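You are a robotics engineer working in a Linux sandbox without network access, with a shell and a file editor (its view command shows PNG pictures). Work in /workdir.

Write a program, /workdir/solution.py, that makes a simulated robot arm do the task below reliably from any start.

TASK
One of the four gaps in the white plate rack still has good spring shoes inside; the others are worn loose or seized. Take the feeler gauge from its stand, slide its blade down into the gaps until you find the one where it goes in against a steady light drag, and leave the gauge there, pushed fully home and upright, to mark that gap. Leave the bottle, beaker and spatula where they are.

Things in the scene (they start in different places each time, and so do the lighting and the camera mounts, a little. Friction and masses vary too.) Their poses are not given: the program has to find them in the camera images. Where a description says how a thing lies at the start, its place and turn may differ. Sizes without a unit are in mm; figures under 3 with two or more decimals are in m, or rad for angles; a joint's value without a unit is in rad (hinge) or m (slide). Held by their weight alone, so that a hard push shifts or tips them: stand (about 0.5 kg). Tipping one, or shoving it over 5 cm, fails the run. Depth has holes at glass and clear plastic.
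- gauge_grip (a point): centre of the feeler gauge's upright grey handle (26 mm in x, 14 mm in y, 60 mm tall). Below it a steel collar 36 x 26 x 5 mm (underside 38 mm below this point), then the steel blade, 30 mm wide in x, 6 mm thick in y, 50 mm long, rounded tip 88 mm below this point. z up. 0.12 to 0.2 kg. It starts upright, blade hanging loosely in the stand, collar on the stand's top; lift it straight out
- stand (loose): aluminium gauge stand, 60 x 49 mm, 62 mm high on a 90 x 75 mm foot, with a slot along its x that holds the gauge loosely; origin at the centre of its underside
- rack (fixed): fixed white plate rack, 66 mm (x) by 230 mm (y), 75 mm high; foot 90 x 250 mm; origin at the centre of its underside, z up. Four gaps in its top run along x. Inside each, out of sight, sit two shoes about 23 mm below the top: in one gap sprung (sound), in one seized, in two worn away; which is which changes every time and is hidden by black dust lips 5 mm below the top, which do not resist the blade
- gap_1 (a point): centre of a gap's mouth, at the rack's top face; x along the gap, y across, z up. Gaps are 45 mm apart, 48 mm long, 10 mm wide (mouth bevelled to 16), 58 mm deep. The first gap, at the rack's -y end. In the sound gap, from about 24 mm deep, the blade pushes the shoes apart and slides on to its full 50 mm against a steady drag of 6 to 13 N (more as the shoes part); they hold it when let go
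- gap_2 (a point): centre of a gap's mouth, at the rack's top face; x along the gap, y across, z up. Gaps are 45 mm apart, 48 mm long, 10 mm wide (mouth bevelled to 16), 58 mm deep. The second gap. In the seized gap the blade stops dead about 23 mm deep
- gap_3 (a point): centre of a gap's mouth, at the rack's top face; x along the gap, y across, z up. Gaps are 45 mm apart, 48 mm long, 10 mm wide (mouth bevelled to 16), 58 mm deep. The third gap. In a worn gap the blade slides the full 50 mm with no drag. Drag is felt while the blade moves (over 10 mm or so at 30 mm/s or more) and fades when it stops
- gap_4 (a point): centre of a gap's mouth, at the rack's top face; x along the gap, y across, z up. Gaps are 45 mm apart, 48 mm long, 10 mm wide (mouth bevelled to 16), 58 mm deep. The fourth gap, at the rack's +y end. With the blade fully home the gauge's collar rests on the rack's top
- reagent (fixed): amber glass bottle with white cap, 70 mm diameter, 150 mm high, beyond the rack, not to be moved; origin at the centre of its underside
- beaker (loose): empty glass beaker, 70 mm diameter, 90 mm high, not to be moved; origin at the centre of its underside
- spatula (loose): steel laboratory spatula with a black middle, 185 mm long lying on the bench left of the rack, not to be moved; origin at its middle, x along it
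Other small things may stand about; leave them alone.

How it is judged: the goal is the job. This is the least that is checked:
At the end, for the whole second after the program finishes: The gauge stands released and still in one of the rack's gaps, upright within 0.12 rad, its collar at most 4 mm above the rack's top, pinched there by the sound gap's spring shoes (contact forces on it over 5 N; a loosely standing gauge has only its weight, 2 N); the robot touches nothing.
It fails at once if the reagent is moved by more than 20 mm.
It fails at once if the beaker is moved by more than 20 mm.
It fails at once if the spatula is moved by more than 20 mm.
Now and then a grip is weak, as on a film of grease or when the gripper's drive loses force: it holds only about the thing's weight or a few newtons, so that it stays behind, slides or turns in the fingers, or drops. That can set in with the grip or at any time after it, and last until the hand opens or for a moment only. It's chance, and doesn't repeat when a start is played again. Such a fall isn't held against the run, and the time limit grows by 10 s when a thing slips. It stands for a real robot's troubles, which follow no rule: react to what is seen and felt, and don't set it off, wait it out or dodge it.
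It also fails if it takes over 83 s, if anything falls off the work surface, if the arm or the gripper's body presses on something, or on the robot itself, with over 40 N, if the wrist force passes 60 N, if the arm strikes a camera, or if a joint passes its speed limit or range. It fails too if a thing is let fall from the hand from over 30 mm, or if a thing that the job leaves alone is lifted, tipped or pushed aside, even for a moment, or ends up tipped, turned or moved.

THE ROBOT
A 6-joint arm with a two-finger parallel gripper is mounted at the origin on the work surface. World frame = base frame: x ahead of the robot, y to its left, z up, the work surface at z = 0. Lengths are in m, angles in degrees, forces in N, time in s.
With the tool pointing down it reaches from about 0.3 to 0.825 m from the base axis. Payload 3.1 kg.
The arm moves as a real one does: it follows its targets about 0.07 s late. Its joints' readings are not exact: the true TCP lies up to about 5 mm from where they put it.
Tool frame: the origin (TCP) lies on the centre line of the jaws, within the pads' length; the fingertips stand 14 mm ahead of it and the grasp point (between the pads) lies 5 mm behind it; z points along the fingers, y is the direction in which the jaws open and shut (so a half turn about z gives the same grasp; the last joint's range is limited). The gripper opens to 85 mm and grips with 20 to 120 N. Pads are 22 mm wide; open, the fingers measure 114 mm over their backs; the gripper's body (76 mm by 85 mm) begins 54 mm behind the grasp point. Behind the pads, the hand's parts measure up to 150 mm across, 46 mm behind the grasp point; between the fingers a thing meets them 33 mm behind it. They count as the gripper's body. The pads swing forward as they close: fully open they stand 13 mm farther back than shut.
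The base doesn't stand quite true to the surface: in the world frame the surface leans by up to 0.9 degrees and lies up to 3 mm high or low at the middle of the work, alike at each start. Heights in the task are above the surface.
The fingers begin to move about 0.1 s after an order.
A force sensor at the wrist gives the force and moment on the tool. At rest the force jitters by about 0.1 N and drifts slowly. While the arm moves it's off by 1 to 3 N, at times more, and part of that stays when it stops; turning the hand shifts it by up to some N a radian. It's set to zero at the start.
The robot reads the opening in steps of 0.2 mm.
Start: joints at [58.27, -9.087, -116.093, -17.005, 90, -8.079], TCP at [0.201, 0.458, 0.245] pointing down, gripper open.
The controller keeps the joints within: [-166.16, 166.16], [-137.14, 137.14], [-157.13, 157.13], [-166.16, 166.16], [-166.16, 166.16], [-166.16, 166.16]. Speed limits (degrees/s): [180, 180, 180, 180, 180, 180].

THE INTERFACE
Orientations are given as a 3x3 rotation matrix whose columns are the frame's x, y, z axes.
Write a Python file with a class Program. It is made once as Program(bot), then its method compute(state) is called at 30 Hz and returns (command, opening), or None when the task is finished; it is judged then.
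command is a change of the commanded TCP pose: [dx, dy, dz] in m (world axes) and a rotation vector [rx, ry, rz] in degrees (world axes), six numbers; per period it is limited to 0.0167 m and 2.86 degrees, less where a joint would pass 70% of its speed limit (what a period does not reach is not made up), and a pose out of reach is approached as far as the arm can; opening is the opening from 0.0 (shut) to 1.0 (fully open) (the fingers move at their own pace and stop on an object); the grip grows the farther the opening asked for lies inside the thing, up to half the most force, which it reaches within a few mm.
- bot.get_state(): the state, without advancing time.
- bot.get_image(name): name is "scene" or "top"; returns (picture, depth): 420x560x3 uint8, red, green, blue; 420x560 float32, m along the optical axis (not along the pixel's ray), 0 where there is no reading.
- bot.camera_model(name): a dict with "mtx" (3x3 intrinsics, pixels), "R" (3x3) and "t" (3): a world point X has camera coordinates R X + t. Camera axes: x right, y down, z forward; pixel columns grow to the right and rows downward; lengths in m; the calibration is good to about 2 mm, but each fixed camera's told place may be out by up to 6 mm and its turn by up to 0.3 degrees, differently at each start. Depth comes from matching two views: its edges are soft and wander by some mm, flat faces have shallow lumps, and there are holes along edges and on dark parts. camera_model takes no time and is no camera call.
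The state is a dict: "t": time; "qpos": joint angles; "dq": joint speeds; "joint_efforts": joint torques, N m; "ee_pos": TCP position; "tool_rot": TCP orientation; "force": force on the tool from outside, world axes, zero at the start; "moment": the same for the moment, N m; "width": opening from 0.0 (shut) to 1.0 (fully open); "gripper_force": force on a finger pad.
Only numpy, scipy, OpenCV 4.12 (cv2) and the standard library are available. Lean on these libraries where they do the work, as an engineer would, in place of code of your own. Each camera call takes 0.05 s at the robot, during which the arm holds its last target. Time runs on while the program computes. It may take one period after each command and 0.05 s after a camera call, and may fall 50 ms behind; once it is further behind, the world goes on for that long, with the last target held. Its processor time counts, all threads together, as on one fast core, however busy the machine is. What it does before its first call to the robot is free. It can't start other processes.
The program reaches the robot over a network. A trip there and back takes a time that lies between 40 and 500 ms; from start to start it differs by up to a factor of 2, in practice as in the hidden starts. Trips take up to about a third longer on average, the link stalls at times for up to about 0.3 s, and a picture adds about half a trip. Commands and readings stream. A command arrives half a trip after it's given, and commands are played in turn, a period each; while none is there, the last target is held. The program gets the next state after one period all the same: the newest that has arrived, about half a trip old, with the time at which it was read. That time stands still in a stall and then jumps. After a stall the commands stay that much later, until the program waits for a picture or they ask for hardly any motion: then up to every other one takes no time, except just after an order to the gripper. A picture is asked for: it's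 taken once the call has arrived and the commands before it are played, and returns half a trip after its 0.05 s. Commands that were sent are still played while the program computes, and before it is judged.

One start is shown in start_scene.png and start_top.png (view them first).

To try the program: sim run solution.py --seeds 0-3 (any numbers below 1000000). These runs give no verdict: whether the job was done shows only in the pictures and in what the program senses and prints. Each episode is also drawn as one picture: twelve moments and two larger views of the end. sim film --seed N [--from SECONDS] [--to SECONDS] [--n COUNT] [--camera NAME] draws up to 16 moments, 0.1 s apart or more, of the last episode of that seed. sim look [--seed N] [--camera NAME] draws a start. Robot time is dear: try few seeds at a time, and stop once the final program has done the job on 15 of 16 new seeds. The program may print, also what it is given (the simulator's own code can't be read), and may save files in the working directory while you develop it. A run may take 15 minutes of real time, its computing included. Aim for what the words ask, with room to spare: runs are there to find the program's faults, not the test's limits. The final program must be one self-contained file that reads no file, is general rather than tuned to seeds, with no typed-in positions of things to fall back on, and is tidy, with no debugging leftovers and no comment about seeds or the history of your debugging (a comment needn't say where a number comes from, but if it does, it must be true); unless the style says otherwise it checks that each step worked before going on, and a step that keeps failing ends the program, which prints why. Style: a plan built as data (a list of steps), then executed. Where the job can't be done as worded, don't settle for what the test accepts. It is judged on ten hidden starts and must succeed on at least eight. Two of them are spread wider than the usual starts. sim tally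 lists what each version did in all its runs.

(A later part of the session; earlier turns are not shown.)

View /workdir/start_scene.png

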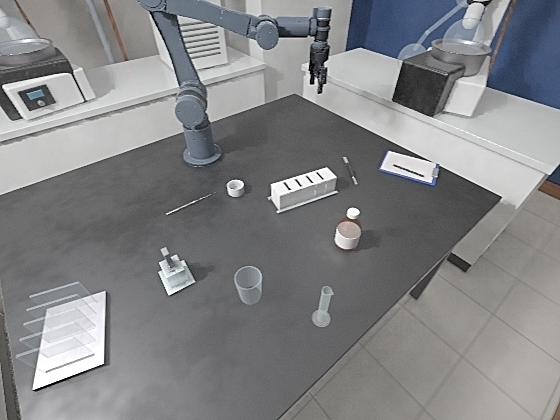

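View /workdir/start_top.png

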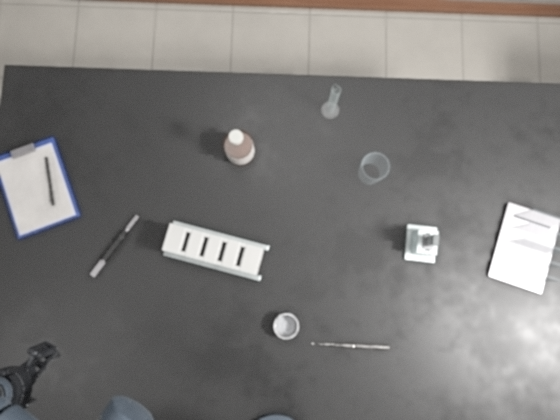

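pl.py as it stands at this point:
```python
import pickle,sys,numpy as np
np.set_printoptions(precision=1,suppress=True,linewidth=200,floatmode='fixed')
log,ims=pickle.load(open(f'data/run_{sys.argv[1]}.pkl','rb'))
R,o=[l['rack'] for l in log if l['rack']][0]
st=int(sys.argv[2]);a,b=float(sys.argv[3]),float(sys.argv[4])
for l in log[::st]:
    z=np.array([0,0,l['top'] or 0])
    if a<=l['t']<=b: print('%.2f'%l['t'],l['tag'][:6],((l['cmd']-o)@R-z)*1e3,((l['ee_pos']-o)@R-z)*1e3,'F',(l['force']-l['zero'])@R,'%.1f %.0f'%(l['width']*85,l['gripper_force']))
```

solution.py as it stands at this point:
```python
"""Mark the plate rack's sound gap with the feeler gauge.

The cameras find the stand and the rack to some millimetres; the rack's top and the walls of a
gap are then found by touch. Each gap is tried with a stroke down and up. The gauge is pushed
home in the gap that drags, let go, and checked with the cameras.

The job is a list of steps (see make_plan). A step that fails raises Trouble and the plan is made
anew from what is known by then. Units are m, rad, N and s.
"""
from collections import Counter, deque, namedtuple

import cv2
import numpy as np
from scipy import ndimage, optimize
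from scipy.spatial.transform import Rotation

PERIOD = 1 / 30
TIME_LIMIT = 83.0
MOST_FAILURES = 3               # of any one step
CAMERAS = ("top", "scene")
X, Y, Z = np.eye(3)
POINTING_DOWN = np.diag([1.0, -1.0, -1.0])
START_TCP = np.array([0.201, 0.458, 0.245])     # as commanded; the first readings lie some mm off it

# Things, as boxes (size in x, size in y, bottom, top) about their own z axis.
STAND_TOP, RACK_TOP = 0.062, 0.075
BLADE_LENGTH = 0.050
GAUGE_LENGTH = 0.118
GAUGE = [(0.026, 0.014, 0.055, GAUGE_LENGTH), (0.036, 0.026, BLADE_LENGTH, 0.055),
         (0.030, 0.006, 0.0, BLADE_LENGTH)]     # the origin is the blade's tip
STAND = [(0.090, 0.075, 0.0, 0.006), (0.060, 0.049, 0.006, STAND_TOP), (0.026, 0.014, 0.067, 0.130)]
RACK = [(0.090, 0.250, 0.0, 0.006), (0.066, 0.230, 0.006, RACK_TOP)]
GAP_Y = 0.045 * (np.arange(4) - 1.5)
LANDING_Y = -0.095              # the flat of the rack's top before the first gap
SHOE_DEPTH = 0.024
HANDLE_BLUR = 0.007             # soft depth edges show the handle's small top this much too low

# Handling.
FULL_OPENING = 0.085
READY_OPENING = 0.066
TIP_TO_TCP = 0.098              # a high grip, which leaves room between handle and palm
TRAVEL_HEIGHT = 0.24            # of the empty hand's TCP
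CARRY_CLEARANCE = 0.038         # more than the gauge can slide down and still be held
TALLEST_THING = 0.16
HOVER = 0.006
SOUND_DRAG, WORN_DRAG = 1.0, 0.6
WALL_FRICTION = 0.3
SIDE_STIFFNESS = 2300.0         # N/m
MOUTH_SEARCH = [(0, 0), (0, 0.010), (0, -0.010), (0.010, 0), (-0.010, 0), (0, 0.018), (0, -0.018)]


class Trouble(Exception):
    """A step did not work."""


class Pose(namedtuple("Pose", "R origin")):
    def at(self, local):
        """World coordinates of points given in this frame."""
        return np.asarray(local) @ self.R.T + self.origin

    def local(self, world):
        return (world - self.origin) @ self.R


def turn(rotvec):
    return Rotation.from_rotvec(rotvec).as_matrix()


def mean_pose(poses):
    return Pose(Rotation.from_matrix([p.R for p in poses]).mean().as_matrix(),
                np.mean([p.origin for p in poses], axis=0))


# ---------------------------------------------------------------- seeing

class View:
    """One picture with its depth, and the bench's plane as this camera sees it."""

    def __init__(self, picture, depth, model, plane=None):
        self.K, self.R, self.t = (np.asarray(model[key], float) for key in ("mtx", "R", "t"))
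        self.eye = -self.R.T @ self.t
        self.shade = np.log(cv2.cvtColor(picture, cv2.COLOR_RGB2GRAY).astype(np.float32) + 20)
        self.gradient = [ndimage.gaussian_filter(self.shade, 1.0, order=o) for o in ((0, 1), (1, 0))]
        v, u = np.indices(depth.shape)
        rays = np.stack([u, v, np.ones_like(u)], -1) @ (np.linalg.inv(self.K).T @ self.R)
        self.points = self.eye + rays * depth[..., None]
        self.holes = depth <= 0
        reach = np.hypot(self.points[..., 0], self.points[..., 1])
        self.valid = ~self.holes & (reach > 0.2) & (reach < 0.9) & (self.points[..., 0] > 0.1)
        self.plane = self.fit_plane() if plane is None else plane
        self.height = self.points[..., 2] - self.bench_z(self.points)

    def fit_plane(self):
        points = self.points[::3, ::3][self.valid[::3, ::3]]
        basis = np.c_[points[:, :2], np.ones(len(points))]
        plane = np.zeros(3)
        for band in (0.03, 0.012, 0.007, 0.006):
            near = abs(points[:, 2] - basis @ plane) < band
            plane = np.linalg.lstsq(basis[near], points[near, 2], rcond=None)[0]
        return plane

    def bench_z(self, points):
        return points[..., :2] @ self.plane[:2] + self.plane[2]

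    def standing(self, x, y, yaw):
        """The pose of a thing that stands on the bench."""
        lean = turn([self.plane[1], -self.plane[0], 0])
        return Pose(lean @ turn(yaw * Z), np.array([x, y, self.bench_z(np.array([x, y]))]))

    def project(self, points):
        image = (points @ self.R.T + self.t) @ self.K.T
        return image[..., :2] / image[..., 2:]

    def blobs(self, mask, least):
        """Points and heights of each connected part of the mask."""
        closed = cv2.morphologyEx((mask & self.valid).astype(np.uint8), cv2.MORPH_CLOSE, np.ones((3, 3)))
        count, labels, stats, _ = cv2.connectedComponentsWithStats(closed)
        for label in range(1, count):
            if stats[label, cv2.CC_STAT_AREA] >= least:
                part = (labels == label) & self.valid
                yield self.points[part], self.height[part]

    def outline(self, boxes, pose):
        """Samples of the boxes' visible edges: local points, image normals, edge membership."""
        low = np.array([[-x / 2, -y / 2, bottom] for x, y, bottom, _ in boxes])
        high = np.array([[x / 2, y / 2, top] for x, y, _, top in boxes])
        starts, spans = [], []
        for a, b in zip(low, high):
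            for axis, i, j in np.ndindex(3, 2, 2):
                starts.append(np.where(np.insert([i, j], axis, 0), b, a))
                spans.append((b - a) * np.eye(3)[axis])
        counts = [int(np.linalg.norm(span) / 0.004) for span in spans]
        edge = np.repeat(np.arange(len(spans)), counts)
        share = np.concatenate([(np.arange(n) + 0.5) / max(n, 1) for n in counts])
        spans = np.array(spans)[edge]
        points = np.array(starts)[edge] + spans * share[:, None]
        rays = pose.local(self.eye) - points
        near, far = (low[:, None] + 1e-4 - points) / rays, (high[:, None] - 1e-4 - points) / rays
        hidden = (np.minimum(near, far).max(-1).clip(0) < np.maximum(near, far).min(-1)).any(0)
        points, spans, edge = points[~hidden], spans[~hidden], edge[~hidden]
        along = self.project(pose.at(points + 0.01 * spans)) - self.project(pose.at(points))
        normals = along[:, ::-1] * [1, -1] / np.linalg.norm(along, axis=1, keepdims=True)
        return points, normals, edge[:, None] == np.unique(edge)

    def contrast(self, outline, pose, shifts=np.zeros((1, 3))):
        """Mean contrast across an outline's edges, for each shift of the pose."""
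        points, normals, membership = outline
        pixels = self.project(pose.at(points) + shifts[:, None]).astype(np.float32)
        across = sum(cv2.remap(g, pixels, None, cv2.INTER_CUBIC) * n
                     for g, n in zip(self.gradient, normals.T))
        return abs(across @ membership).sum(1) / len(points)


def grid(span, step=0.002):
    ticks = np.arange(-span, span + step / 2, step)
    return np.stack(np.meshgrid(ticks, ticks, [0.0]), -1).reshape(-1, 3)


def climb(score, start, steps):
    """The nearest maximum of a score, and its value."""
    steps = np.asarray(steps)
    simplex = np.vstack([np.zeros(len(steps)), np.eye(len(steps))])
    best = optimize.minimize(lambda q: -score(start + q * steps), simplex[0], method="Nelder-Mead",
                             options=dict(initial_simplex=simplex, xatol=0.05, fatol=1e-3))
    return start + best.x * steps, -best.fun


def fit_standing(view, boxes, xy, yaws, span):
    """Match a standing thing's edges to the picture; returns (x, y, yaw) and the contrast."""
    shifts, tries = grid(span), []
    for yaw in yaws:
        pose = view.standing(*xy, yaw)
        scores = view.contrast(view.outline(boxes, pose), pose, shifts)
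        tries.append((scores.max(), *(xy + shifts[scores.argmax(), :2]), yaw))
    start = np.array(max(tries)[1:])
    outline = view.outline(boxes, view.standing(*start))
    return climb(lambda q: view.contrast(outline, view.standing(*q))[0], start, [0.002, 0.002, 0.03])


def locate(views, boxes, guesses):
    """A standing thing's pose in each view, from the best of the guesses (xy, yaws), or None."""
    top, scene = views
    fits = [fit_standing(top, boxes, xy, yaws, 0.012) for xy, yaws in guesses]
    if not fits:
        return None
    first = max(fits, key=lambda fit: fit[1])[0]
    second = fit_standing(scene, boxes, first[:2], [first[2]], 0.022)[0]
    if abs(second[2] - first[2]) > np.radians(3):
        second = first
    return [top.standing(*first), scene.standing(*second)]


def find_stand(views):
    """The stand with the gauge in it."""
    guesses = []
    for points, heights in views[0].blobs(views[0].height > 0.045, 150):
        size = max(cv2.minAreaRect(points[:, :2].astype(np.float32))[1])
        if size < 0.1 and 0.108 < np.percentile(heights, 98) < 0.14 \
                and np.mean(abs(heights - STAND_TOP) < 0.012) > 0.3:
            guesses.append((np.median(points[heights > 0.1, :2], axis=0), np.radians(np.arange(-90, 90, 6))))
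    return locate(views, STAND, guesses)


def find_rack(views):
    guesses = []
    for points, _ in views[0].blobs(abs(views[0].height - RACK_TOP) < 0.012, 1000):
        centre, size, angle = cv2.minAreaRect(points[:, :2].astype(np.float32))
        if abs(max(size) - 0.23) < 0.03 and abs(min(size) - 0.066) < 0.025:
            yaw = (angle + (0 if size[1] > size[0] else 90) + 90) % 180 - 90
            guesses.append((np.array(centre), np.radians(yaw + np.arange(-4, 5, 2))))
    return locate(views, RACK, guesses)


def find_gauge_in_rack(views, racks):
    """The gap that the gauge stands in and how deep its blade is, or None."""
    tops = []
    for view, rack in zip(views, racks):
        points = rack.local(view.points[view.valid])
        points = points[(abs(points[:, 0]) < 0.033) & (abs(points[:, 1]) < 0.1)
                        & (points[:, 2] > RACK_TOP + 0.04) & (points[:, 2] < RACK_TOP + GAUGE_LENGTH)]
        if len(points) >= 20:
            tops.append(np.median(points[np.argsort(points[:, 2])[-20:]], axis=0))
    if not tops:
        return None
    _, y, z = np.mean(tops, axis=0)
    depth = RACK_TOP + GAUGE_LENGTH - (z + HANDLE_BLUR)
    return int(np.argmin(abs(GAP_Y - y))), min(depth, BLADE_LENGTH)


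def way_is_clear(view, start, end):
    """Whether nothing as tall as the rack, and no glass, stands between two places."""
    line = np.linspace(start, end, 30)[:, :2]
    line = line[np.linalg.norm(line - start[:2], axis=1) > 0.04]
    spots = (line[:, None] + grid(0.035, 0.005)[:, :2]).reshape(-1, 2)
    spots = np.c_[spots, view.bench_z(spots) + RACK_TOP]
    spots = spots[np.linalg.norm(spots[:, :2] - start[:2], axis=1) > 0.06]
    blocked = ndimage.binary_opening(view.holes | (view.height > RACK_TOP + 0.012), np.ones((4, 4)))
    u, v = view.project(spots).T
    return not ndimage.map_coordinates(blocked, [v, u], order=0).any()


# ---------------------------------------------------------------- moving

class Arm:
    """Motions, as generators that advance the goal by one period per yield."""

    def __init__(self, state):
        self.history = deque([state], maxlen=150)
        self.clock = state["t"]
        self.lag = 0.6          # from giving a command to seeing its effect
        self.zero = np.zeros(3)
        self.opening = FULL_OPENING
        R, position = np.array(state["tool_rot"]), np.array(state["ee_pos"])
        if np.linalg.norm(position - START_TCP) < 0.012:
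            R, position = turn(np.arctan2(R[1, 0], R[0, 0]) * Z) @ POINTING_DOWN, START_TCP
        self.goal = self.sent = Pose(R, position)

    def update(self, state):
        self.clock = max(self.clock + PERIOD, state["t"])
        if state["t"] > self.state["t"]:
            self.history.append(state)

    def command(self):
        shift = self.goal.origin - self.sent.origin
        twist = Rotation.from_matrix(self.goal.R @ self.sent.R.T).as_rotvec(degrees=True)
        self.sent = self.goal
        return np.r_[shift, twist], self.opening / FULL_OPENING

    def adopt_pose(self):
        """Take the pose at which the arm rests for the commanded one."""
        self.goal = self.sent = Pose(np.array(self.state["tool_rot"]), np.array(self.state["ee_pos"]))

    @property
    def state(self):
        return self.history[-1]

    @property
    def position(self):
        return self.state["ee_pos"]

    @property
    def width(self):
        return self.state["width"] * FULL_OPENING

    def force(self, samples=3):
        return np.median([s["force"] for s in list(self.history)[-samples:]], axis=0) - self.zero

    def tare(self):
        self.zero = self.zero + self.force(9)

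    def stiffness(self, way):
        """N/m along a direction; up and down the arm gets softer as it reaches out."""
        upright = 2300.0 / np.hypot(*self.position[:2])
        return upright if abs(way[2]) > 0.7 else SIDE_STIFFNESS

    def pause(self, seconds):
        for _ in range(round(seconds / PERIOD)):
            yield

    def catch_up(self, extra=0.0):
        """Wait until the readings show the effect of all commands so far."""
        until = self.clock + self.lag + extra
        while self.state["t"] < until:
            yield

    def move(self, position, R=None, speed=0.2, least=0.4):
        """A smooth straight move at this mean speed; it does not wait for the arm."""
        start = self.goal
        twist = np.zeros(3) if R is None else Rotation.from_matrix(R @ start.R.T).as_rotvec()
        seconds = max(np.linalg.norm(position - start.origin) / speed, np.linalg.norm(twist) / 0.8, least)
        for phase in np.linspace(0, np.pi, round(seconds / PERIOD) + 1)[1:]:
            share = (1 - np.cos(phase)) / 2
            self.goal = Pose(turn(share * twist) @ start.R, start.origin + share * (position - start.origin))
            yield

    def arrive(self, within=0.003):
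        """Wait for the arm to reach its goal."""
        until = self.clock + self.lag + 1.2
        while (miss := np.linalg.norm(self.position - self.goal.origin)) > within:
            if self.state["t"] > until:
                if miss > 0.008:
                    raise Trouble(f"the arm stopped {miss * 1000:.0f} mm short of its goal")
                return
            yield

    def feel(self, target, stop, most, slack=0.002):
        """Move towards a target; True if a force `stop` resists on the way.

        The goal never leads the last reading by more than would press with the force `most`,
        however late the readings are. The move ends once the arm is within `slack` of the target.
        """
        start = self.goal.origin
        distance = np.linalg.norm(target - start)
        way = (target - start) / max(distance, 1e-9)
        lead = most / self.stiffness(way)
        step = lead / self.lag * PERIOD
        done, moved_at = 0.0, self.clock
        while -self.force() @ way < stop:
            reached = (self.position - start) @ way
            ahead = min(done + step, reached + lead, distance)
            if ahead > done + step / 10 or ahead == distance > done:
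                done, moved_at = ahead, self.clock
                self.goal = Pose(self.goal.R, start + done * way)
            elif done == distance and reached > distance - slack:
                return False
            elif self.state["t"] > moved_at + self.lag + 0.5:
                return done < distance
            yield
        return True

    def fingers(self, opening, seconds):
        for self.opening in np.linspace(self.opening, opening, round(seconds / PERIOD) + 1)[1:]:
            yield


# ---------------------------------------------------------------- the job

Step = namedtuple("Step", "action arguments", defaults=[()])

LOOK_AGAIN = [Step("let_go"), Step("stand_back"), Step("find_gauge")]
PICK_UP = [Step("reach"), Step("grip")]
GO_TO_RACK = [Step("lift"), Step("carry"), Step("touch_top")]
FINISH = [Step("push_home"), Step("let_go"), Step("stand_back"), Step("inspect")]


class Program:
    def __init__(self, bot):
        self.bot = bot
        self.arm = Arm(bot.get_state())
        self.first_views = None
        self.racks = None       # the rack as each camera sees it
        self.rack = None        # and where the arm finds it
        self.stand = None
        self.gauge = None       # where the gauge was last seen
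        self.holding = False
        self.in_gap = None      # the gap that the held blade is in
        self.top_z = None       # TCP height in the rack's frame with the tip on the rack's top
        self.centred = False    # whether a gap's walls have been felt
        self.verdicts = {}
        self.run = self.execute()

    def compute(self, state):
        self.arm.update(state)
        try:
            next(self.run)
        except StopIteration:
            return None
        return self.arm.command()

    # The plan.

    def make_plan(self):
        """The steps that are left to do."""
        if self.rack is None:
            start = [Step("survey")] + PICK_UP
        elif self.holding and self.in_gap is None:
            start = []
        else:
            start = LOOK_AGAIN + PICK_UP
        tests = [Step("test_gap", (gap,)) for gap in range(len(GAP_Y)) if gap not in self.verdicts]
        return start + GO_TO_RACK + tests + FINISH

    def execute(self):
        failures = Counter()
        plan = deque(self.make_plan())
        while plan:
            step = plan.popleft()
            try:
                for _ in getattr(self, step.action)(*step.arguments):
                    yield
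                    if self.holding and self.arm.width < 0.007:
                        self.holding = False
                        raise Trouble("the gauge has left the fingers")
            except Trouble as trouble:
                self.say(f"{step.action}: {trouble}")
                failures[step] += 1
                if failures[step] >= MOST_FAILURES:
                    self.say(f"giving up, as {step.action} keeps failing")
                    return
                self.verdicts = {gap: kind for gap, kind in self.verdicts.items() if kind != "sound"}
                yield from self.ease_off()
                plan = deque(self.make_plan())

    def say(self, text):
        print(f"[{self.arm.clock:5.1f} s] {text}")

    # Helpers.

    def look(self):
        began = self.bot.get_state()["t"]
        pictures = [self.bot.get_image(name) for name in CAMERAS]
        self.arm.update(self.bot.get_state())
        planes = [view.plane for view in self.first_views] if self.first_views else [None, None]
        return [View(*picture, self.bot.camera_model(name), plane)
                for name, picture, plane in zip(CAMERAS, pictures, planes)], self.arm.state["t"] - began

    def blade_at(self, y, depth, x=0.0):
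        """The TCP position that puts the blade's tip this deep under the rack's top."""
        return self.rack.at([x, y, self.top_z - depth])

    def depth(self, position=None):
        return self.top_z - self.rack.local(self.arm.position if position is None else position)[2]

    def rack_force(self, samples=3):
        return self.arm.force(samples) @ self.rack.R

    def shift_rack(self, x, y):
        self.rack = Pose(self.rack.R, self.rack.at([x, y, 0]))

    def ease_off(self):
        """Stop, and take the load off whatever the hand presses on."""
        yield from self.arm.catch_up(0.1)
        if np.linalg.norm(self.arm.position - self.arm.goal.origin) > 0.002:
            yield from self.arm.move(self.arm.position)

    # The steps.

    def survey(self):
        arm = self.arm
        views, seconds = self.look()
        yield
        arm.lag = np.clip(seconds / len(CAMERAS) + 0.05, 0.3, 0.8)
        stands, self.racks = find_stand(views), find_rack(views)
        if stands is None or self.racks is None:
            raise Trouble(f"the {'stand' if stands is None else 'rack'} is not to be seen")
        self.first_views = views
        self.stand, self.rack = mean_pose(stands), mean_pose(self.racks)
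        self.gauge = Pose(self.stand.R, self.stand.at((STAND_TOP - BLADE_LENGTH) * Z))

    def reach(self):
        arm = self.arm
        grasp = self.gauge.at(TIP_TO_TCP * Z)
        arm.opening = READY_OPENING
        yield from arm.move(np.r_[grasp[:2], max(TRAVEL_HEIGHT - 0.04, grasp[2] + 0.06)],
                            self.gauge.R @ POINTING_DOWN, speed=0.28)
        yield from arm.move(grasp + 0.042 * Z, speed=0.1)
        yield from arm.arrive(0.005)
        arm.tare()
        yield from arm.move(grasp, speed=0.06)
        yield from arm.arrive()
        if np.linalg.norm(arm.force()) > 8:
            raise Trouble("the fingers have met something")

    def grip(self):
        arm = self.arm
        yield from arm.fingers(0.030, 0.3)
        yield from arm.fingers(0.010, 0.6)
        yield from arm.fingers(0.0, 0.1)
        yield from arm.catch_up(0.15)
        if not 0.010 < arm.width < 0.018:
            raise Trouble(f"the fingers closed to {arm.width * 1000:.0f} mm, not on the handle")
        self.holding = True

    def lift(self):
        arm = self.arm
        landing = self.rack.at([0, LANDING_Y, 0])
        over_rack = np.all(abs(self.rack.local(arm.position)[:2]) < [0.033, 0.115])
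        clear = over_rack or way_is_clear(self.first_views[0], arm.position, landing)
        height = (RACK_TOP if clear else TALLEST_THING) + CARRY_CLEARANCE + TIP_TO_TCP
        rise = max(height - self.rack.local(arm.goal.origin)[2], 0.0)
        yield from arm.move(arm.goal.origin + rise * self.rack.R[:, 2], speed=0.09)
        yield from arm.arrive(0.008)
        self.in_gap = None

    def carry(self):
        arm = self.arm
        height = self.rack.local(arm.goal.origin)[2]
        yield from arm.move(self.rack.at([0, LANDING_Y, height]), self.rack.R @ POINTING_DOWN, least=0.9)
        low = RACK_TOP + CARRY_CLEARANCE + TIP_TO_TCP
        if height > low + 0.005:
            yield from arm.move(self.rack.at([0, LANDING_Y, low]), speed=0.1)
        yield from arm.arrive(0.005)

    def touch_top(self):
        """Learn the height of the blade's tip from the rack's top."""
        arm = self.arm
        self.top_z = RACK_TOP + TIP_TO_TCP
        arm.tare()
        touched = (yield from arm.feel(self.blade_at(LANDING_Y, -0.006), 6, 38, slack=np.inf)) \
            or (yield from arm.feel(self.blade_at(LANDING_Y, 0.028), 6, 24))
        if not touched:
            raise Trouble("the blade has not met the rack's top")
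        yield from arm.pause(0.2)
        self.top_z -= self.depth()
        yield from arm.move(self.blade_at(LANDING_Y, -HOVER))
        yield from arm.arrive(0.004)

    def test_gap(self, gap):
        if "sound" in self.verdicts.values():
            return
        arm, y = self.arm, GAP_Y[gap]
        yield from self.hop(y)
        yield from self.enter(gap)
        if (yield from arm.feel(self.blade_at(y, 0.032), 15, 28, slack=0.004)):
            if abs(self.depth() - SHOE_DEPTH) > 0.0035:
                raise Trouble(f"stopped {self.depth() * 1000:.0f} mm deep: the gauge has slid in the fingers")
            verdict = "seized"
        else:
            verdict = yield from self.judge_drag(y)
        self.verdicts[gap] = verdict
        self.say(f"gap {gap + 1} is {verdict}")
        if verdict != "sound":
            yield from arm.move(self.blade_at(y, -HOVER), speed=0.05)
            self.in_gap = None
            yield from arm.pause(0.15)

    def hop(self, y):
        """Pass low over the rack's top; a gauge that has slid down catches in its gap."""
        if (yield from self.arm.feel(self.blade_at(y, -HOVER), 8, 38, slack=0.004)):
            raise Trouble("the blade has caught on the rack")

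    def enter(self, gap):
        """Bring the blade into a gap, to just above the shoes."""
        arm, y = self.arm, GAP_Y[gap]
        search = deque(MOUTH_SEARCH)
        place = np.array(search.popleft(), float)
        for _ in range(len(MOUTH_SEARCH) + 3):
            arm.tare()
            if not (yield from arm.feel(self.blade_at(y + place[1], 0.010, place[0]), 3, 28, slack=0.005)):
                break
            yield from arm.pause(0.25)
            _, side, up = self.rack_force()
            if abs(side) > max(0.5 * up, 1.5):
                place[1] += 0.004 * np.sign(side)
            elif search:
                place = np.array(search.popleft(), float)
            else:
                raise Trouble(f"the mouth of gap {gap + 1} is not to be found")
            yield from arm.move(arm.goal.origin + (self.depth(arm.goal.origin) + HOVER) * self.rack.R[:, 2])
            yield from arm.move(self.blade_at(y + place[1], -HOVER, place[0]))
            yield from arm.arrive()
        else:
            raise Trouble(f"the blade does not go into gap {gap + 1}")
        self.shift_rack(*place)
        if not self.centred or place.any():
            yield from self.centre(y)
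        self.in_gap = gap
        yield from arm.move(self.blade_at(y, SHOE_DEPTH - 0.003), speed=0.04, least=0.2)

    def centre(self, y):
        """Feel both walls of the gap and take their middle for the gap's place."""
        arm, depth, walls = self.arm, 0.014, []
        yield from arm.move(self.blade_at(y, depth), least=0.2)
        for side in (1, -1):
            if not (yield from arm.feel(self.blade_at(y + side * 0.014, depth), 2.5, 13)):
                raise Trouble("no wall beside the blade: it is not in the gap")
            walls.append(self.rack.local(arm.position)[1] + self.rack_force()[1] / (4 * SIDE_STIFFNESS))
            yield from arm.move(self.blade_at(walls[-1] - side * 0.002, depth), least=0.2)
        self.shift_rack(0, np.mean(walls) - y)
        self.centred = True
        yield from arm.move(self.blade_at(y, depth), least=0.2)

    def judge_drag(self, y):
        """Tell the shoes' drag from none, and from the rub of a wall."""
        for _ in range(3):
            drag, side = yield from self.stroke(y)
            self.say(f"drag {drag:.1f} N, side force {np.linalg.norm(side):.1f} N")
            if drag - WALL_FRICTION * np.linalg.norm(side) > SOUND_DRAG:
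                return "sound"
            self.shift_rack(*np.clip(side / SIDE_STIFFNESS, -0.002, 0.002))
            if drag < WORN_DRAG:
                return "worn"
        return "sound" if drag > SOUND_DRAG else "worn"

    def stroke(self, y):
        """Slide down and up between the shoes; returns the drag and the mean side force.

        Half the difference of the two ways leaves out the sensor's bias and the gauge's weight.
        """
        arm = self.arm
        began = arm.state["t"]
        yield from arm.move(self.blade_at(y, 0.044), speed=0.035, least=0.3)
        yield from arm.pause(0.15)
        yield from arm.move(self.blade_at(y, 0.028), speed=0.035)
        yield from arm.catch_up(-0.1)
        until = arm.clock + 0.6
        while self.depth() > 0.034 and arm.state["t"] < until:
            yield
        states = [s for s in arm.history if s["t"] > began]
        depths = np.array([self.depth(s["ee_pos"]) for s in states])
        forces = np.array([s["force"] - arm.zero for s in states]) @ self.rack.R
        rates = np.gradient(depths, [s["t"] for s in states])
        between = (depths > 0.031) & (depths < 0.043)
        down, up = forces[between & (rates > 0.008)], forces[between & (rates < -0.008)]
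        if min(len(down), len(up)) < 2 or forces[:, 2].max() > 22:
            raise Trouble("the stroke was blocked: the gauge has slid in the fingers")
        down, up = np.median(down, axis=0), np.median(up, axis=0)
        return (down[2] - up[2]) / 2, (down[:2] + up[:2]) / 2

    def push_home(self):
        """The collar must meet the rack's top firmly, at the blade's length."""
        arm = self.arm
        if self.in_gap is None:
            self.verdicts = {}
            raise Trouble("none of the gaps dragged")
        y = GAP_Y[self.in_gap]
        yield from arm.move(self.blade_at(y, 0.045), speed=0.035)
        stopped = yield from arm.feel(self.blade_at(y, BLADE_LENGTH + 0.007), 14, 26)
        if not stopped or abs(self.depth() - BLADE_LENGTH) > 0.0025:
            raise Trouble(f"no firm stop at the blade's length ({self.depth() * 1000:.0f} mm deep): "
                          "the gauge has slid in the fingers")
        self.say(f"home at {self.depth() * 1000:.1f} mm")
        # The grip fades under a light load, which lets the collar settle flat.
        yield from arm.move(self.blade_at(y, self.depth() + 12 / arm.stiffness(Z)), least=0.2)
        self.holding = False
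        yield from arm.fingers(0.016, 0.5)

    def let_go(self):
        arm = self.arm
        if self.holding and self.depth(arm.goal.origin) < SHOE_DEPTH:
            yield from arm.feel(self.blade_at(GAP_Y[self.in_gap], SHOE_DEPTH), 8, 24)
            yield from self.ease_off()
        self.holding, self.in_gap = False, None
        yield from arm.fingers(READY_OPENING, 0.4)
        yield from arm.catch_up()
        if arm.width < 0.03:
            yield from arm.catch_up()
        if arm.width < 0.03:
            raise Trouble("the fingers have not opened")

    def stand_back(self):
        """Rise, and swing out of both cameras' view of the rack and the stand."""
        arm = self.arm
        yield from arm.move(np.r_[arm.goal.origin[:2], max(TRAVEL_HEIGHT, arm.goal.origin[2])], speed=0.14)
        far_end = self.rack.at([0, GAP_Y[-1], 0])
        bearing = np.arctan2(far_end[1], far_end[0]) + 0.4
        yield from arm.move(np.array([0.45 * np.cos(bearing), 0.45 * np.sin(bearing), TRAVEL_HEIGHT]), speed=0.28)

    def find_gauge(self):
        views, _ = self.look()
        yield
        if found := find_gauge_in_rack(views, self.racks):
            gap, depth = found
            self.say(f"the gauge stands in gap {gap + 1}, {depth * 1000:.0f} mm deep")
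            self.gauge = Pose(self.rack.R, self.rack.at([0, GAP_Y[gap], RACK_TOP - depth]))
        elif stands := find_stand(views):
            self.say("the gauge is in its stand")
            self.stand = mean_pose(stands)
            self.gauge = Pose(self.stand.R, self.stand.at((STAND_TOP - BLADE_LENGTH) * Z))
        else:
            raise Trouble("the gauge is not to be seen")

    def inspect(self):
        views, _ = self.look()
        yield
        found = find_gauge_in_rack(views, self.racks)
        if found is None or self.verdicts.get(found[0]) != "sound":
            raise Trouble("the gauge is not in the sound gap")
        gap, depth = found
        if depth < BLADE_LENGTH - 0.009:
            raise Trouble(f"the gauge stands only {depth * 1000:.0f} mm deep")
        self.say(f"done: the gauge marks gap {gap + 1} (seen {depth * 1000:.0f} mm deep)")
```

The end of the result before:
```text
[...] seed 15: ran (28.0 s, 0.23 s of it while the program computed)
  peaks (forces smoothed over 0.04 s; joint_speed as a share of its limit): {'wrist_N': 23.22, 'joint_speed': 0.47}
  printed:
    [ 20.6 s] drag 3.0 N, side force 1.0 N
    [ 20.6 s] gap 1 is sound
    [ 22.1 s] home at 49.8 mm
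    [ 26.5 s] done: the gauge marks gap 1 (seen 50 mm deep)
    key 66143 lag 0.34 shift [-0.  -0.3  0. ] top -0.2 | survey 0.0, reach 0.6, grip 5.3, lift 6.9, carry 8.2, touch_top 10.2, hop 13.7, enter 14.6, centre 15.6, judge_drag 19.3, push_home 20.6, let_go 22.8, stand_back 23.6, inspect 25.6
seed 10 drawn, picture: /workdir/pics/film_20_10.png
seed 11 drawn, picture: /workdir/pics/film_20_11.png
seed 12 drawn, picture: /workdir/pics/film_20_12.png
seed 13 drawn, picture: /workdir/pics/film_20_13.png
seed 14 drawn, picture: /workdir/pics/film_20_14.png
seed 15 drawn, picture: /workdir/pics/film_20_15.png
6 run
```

```bash
cd /workdir; python3 pl.py 99537 5 6.5 18
cat > inj1.py <<'E'
EXTRA=[]
def inject(s,st,r):
    if s.tag=='carry' and not hasattr(s,'t0'): s.t0=s.arm.clock+0.1+(s.k%7)*0.17
    if hasattr(s,'t0') and s.t0<s.arm.clock<s.t0+.5: return r[0],0.0165/.085
    return r
E
sed 's/MOST_FAILURES = 3/MOST_FAILURES = 2/' solution.py | cat - dev_tail.py inj1.py > dev1.py; sim run dev1.py --seeds 20-23
```

```text
6.61 grip [ 122.7 -383.5  110.0] [ 122.4 -383.6  110.3] F [0.1 0.2 0.7] 29.3 0
6.80 grip [ 122.7 -383.5  110.0] [ 122.3 -383.6  110.2] F [0.1 0.2 0.9] 24.0 0
6.95 grip [ 122.7 -383.5  110.0] [ 122.3 -383.4  110.2] F [0.1 0.7 0.6] 19.2 0
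7.12 grip [ 122.7 -383.5  110.0] [ 122.5 -381.9  110.0] F [-0.4  0.7  0.1] 13.7 16
7.25 grip [ 122.7 -383.5  110.0] [ 122.5 -382.1  110.0] F [-0.2 -0.3 -0.6] 13.1 60
7.37 grip [ 122.7 -383.5  110.0] [ 122.5 -382.1  110.1] F [-0.0 -0.3 -0.3] 13.1 60
7.59 lift [ 122.7 -383.5  113.0] [ 122.5 -382.1  110.1] F [-0.2 -0.2 -0.5] 13.5 34
7.80 lift [ 122.7 -383.5  121.7] [ 122.5 -382.1  110.1] F [-0.2  0.1 -0.4] 13.5 34
7.93 lift [ 122.7 -383.5  135.6] [ 122.5 -382.1  110.1] F [-0.0 -0.1 -0.5] 13.5 34
8.14 lift [ 122.7 -383.5  153.8] [ 120.2 -382.0  110.4] F [-0.3 -0.2 -1.7] 13.5 33
8.29 lift [ 122.7 -383.5  175.1] [ 119.6 -382.7  119.8] F [ 0.3 -0.8 -1.3] 13.5 33
8.44 lift [ 122.7 -383.5  198.3] [ 121.3 -383.3  136.1] F [-0.0  0.5 -0.8] 13.5 33
8.63 lift [ 122.7 -383.5  221.7] [ 122.5 -382.9  157.8] F [0.0 0.4 1.0] 13.5 33
8.81 lift [ 122.7 -383.5  244.0] [ 121.7 -383.2  175.9] F [ 0.0  0.6 -0.0] 13.5 33
8.97 lift [ 122.7 -383.5  263.6] [ 121.9 -383.4  198.3] F [-0.1 -0.2 -0.9] 13.5 33
9.13 lift [ 122.7 -383.5  279.3] [ 121.9 -383.4  221.8] F [ 0.9 -0.4 -2.0] 13.5 33
9.29 lift [ 122.7 -383.5  290.2] [ 121.9 -383.3  243.0] F [-0.1  0.7 -1.3] 13.5 33
9.46 lift [ 122.7 -383.5  295.5] [ 121.9 -383.3  262.7] F [-0.1  0.3 -0.1] 13.5 33
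9.53 lift [ 122.7 -383.5  296.0] [ 122.0 -383.2  270.5] F [-0.1 -0.3 -1.1] 13.5 33
9.79 carry [ 122.6 -383.2  296.0] [ 122.2 -383.5  290.1] F [ 0.4  0.9 -0.8] 13.5 33
9.95 carry [ 117.8 -372.0  296.0] [ 122.3 -383.6  295.5] F [-0.2  0.2 -0.2] 13.5 33
10.13 carry [ 106.9 -346.2  296.0] [ 122.2 -383.6  296.1] F [-0.2  0.3 -1.0] 13.5 33
10.30 carry [  90.8 -308.6  296.0] [ 121.9 -382.0  298.4] F [ 0.6 -0.5 -2.1] 13.5 33
10.46 carry [  71.6 -263.2  296.0] [ 118.4 -375.1  299.0] F [-0.1 -0.2 -1.0] 13.5 33
10.63 carry [  51.2 -215.3  296.0] [ 106.5 -347.6  298.4] F [-0.4 -1.5 -1.0] 13.5 33
10.74 carry [  31.9 -169.9  296.0] [  96.3 -324.0  298.3] F [-0.4 -3.1 -0.8] 13.5 33
10.95 carry [  15.9 -132.3  296.0] [  73.0 -268.7  298.5] F [-0.4  2.1 -0.3] 13.5 33
11.11 carry [   4.9 -106.4  296.0] [  54.0 -222.9  298.9] F [ 1.2 -0.5 -1.3] 13.5 33
11.28 carry [  0.1 -95.3 296.0] [  33.8 -174.5  299.3] F [-0.6  0.9 -1.8] 13.5 33
11.43 carry [ -0.0 -95.0 291.1] [  19.3 -140.2  299.3] F [-1.1  0.8 -0.8] 13.5 33
11.62 carry [  0.0 -95.0 273.3] [   2.5 -102.7  299.7] F [-0.9  4.2  0.8] 13.5 33
11.78 carry [  0.0 -95.0 248.4] [ -3.4 -91.3 299.9] F [-0.8  1.7 -0.9] 13.5 33
11.97 carry [  0.0 -95.0 225.3] [ -1.6 -91.6 295.6] F [ 0.5  0.6 -0.0] 13.5 33
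12.11 carry [  0.0 -95.0 212.2] [ -1.3 -93.0 278.3] F [0.3 0.6 0.0] 13.5 33
12.28 carry [  0.0 -95.0 211.0] [ -0.9 -94.0 252.2] F [ 0.5  0.7 -0.2] 13.5 33
12.47 carry [  0.0 -95.0 211.0] [ -0.8 -94.7 226.3] F [ 0.1  1.0 -1.1] 13.5 33
12.63 touch_ [  0.0 -95.0  36.7] [ -0.4 -95.4  40.1] F [ 0.2 -0.1 -0.4] 13.5 33
12.81 touch_ [  0.0 -95.0  33.4] [  0.7 -96.8  39.0] F [-0.1 -0.1  0.5] 13.5 33
12.89 touch_ [  0.0 -95.0  30.1] [  1.0 -97.3  39.0] F [ 0.3 -0.2  0.4] 13.5 33
13.12 touch_ [  0.0 -95.0  29.1] [  0.6 -97.3  36.1] F [ 0.0 -0.2 -0.0] 13.5 33
13.28 touch_ [  0.0 -95.0  25.9] [  0.1 -96.0  33.7] F [ 0.2 -0.5 -0.2] 13.5 33
13.46 touch_ [  0.0 -95.0  22.6] [ -0.4 -95.5  30.3] F [ 0.0 -0.5 -0.6] 13.5 33
13.57 touch_ [  0.0 -95.0  21.0] [ -0.2 -95.2  29.9] F [ 0.4 -0.5  0.6] 13.5 33
13.76 touch_ [  0.0 -95.0  18.5] [ -0.4 -95.2  25.9] F [ 0.4 -0.5  0.1] 13.5 33
13.95 touch_ [ -0.0 -95.0  15.2] [ -0.4 -95.2  22.1] F [ 0.3 -0.4  0.5] 13.5 33
14.12 touch_ [  0.0 -95.0  12.4] [ -0.3 -95.1  21.3] F [ 0.4 -0.1  0.8] 13.5 33
14.30 touch_ [  0.0 -95.0   9.4] [ -0.5 -95.1  17.8] F [ 0.1 -0.5  0.3] 13.5 33
14.44 touch_ [  0.0 -95.0   6.2] [ -0.5 -95.1  15.0] F [ 0.2 -0.4 -0.1] 13.5 33
14.62 touch_ [  0.0 -95.0   6.0] [ -0.5 -95.0  12.2] F [ 0.1 -0.1  0.2] 13.5 33
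14.78 touch_ [ -0.0 -95.0   4.3] [ -0.5 -95.0   9.2] F [-0.1 -0.6  0.4] 13.5 33
14.95 touch_ [  0.0 -95.0   2.3] [ -0.7 -94.9   6.2] F [ 0.2 -0.7 -0.3] 13.5 33
15.10 touch_ [  0.0 -95.0   0.7] [ -0.4 -94.8   6.3] F [ 0.1 -0.6  0.1] 13.5 33
15.28 touch_ [ -0.0 -95.0  -1.1] [ -0.6 -94.8   4.0] F [ 0.2 -0.6  0.0] 13.5 33
15.47 touch_ [  0.0 -95.0  -3.2] [ -0.6 -94.8   1.6] F [ 0.3 -0.1  0.2] 13.5 33
15.63 touch_ [  0.0 -95.0  -5.1] [ -0.5 -94.7   0.5] F [ 0.1 -0.3  0.5] 13.5 33
15.79 touch_ [  0.0 -95.0  -5.7] [  0.2 -94.6  -0.1] F [-0.3 -0.5  5.0] 13.5 34
15.97 touch_ [  0.0 -95.0  -7.7] [ -0.1 -94.7  -2.8] F [-0.2 -0.2  5.7] 13.5 37
16.12 touch_ [ -0.0 -95.0  -9.8] [ -0.4 -94.6  -4.7] F [-0.1 -0.5  5.8] 13.5 40
16.30 touch_ [  0.0 -95.0 -10.4] [ -0.5 -94.7  -5.9] F [ 0.2 -0.3  5.2] 13.5 34
16.46 touch_ [  0.0 -95.0  -3.4] [  0.3 -94.4   0.0] F [-2.6 -1.3 13.0] 13.3 63
16.62 touch_ [ -0.0 -95.0   2.3] [  1.2 -94.0  -0.1] F [-3.6 -1.7 18.3] 13.3 63
16.77 touch_ [ -0.0 -95.0   6.0] [  1.3 -94.0  -0.0] F [-3.9 -1.9 18.3] 13.3 63
16.93 touch_ [ -0.0 -95.0   6.0] [  1.3 -94.0  -0.1] F [-3.8 -2.0 18.4] 13.3 63
17.08 touch_ [ -0.0 -95.0   6.0] [  0.3 -94.3   0.0] F [ 3.1  0.3 12.6] 13.3 63
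17.31 touch_ [ -0.0 -95.0   6.0] [ -2.7 -95.4   0.1] F [0.9 0.0 4.0] 13.3 61
17.45 touch_ [ -0.0 -95.0   6.0] [ -3.1 -95.5   0.5] F [-0.2 -0.5 -0.2] 13.3 61
17.62 hop [ -0.0 -91.3   6.0] [ -1.6 -95.4   3.7] F [ 0.2 -0.4 -0.0] 13.3 61
17.80 hop [  0.0 -85.2   6.0] [ -0.8 -95.3   5.4] F [-0.1 -0.5  0.1] 13.3 61
17.98 hop [ -0.0 -79.1   6.0] [ -0.1 -95.1   6.5] F [ 0.1 -0.9  0.4] 13.3 61
seed 20: ran (19.79 s, 0.21 s of it while the program computed)
  peaks (forces smoothed over 0.04 s; joint_speed as a share of its limit): {'wrist_N': 7.81, 'joint_speed': 0.37}
  printed:
    [ 10.3 s] touch_top: the gauge has left the fingers
    [ 15.0 s] find_gauge: the gauge is not to be seen
    [ 18.2 s] find_gauge: the gauge is not to be seen
    [ 18.2 s] giving up, as find_gauge keeps failing
    key 216365 lag 0.44 shift [0. 0. 0.] top 0.0 | survey 0.0, reach 0.8, grip 5.7, lift 7.4, carry 8.8, touch_top 10.1, let_go 11.3, stand_back 12.2, find_gauge 14.0, let_go 15.6, stand_back 16.5, find_gauge 17.3
seed 21: ran (21.22 s, 0.38 s of it while the program computed)
  peaks (forces smoothed over 0.04 s; joint_speed as a share of its limit): {'wrist_N': 5.08, 'joint_speed': 0.36}
  printed:
    [ 11.2 s] carry: the gauge has left the fingers
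    [ 15.9 s] find_gauge: the gauge is not to be seen
    [ 19.5 s] find_gauge: the gauge is not to be seen
    [ 19.5 s] giving up, as find_gauge keeps failing
    key 30123 lag 0.52 shift [0. 0. 0.] top -173.0 | survey 0.0, reach 1.0, grip 6.4, lift 8.1, carry 9.5, let_go 12.2, stand_back 13.2, find_gauge 14.7, let_go 16.6, stand_back 17.6, find_gauge 18.4
seed 22: ran (19.72 s, 0.15 s of it while the program computed)
  peaks (forces smoothed over 0.04 s; joint_speed as a share of its limit): {'wrist_N': 4.11, 'joint_speed': 0.35}
  printed:
    [ 10.5 s] touch_top: the gauge has left the fingers
    [ 14.8 s] find_gauge: the gauge is not to be seen
    [ 18.0 s] find_gauge: the gauge is not to be seen
    [ 18.0 s] giving up, as find_gauge keeps failing
    key 167954 lag 0.45 shift [0. 0. 0.] top 0.0 | survey 0.0, reach 0.9, grip 5.8, lift 7.4, carry 8.9, touch_top 10.3, let_go 11.2, stand_back 12.1, find_gauge 13.7, let_go 15.3, stand_back 16.2, find_gauge 17.0
seed 23: ran (19.3 s, 0.36 s of it while the program computed)
  peaks (forces smoothed over 0.04 s; joint_speed as a share of its limit): {'wrist_N': 5.29, 'joint_speed': 0.35}
  printed:
    [ 10.8 s] touch_top: the gauge has left the fingers
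    [ 14.7 s] find_gauge: the gauge is not to be seen
    [ 17.8 s] find_gauge: the gauge is not to be seen
    [ 17.8 s] giving up, as find_gauge keeps failing
    key 150520 lag 0.40 shift [0. 0. 0.] top 0.0 | survey 0.0, reach 0.8, grip 5.6, lift 7.3, carry 8.7, touch_top 9.9, let_go 11.3, stand_back 12.1, find_gauge 13.7, let_go 15.2, stand_back 16.1, find_gauge 16.9
seed 20 drawn, picture: /workdir/pics/film_24_20.png
seed 21 drawn, picture: /workdir/pics/film_24_21.png
seed 22 drawn, picture: /workdir/pics/film_24_22.png
seed 23 drawn, picture: /workdir/pics/film_24_23.png
4 run
```

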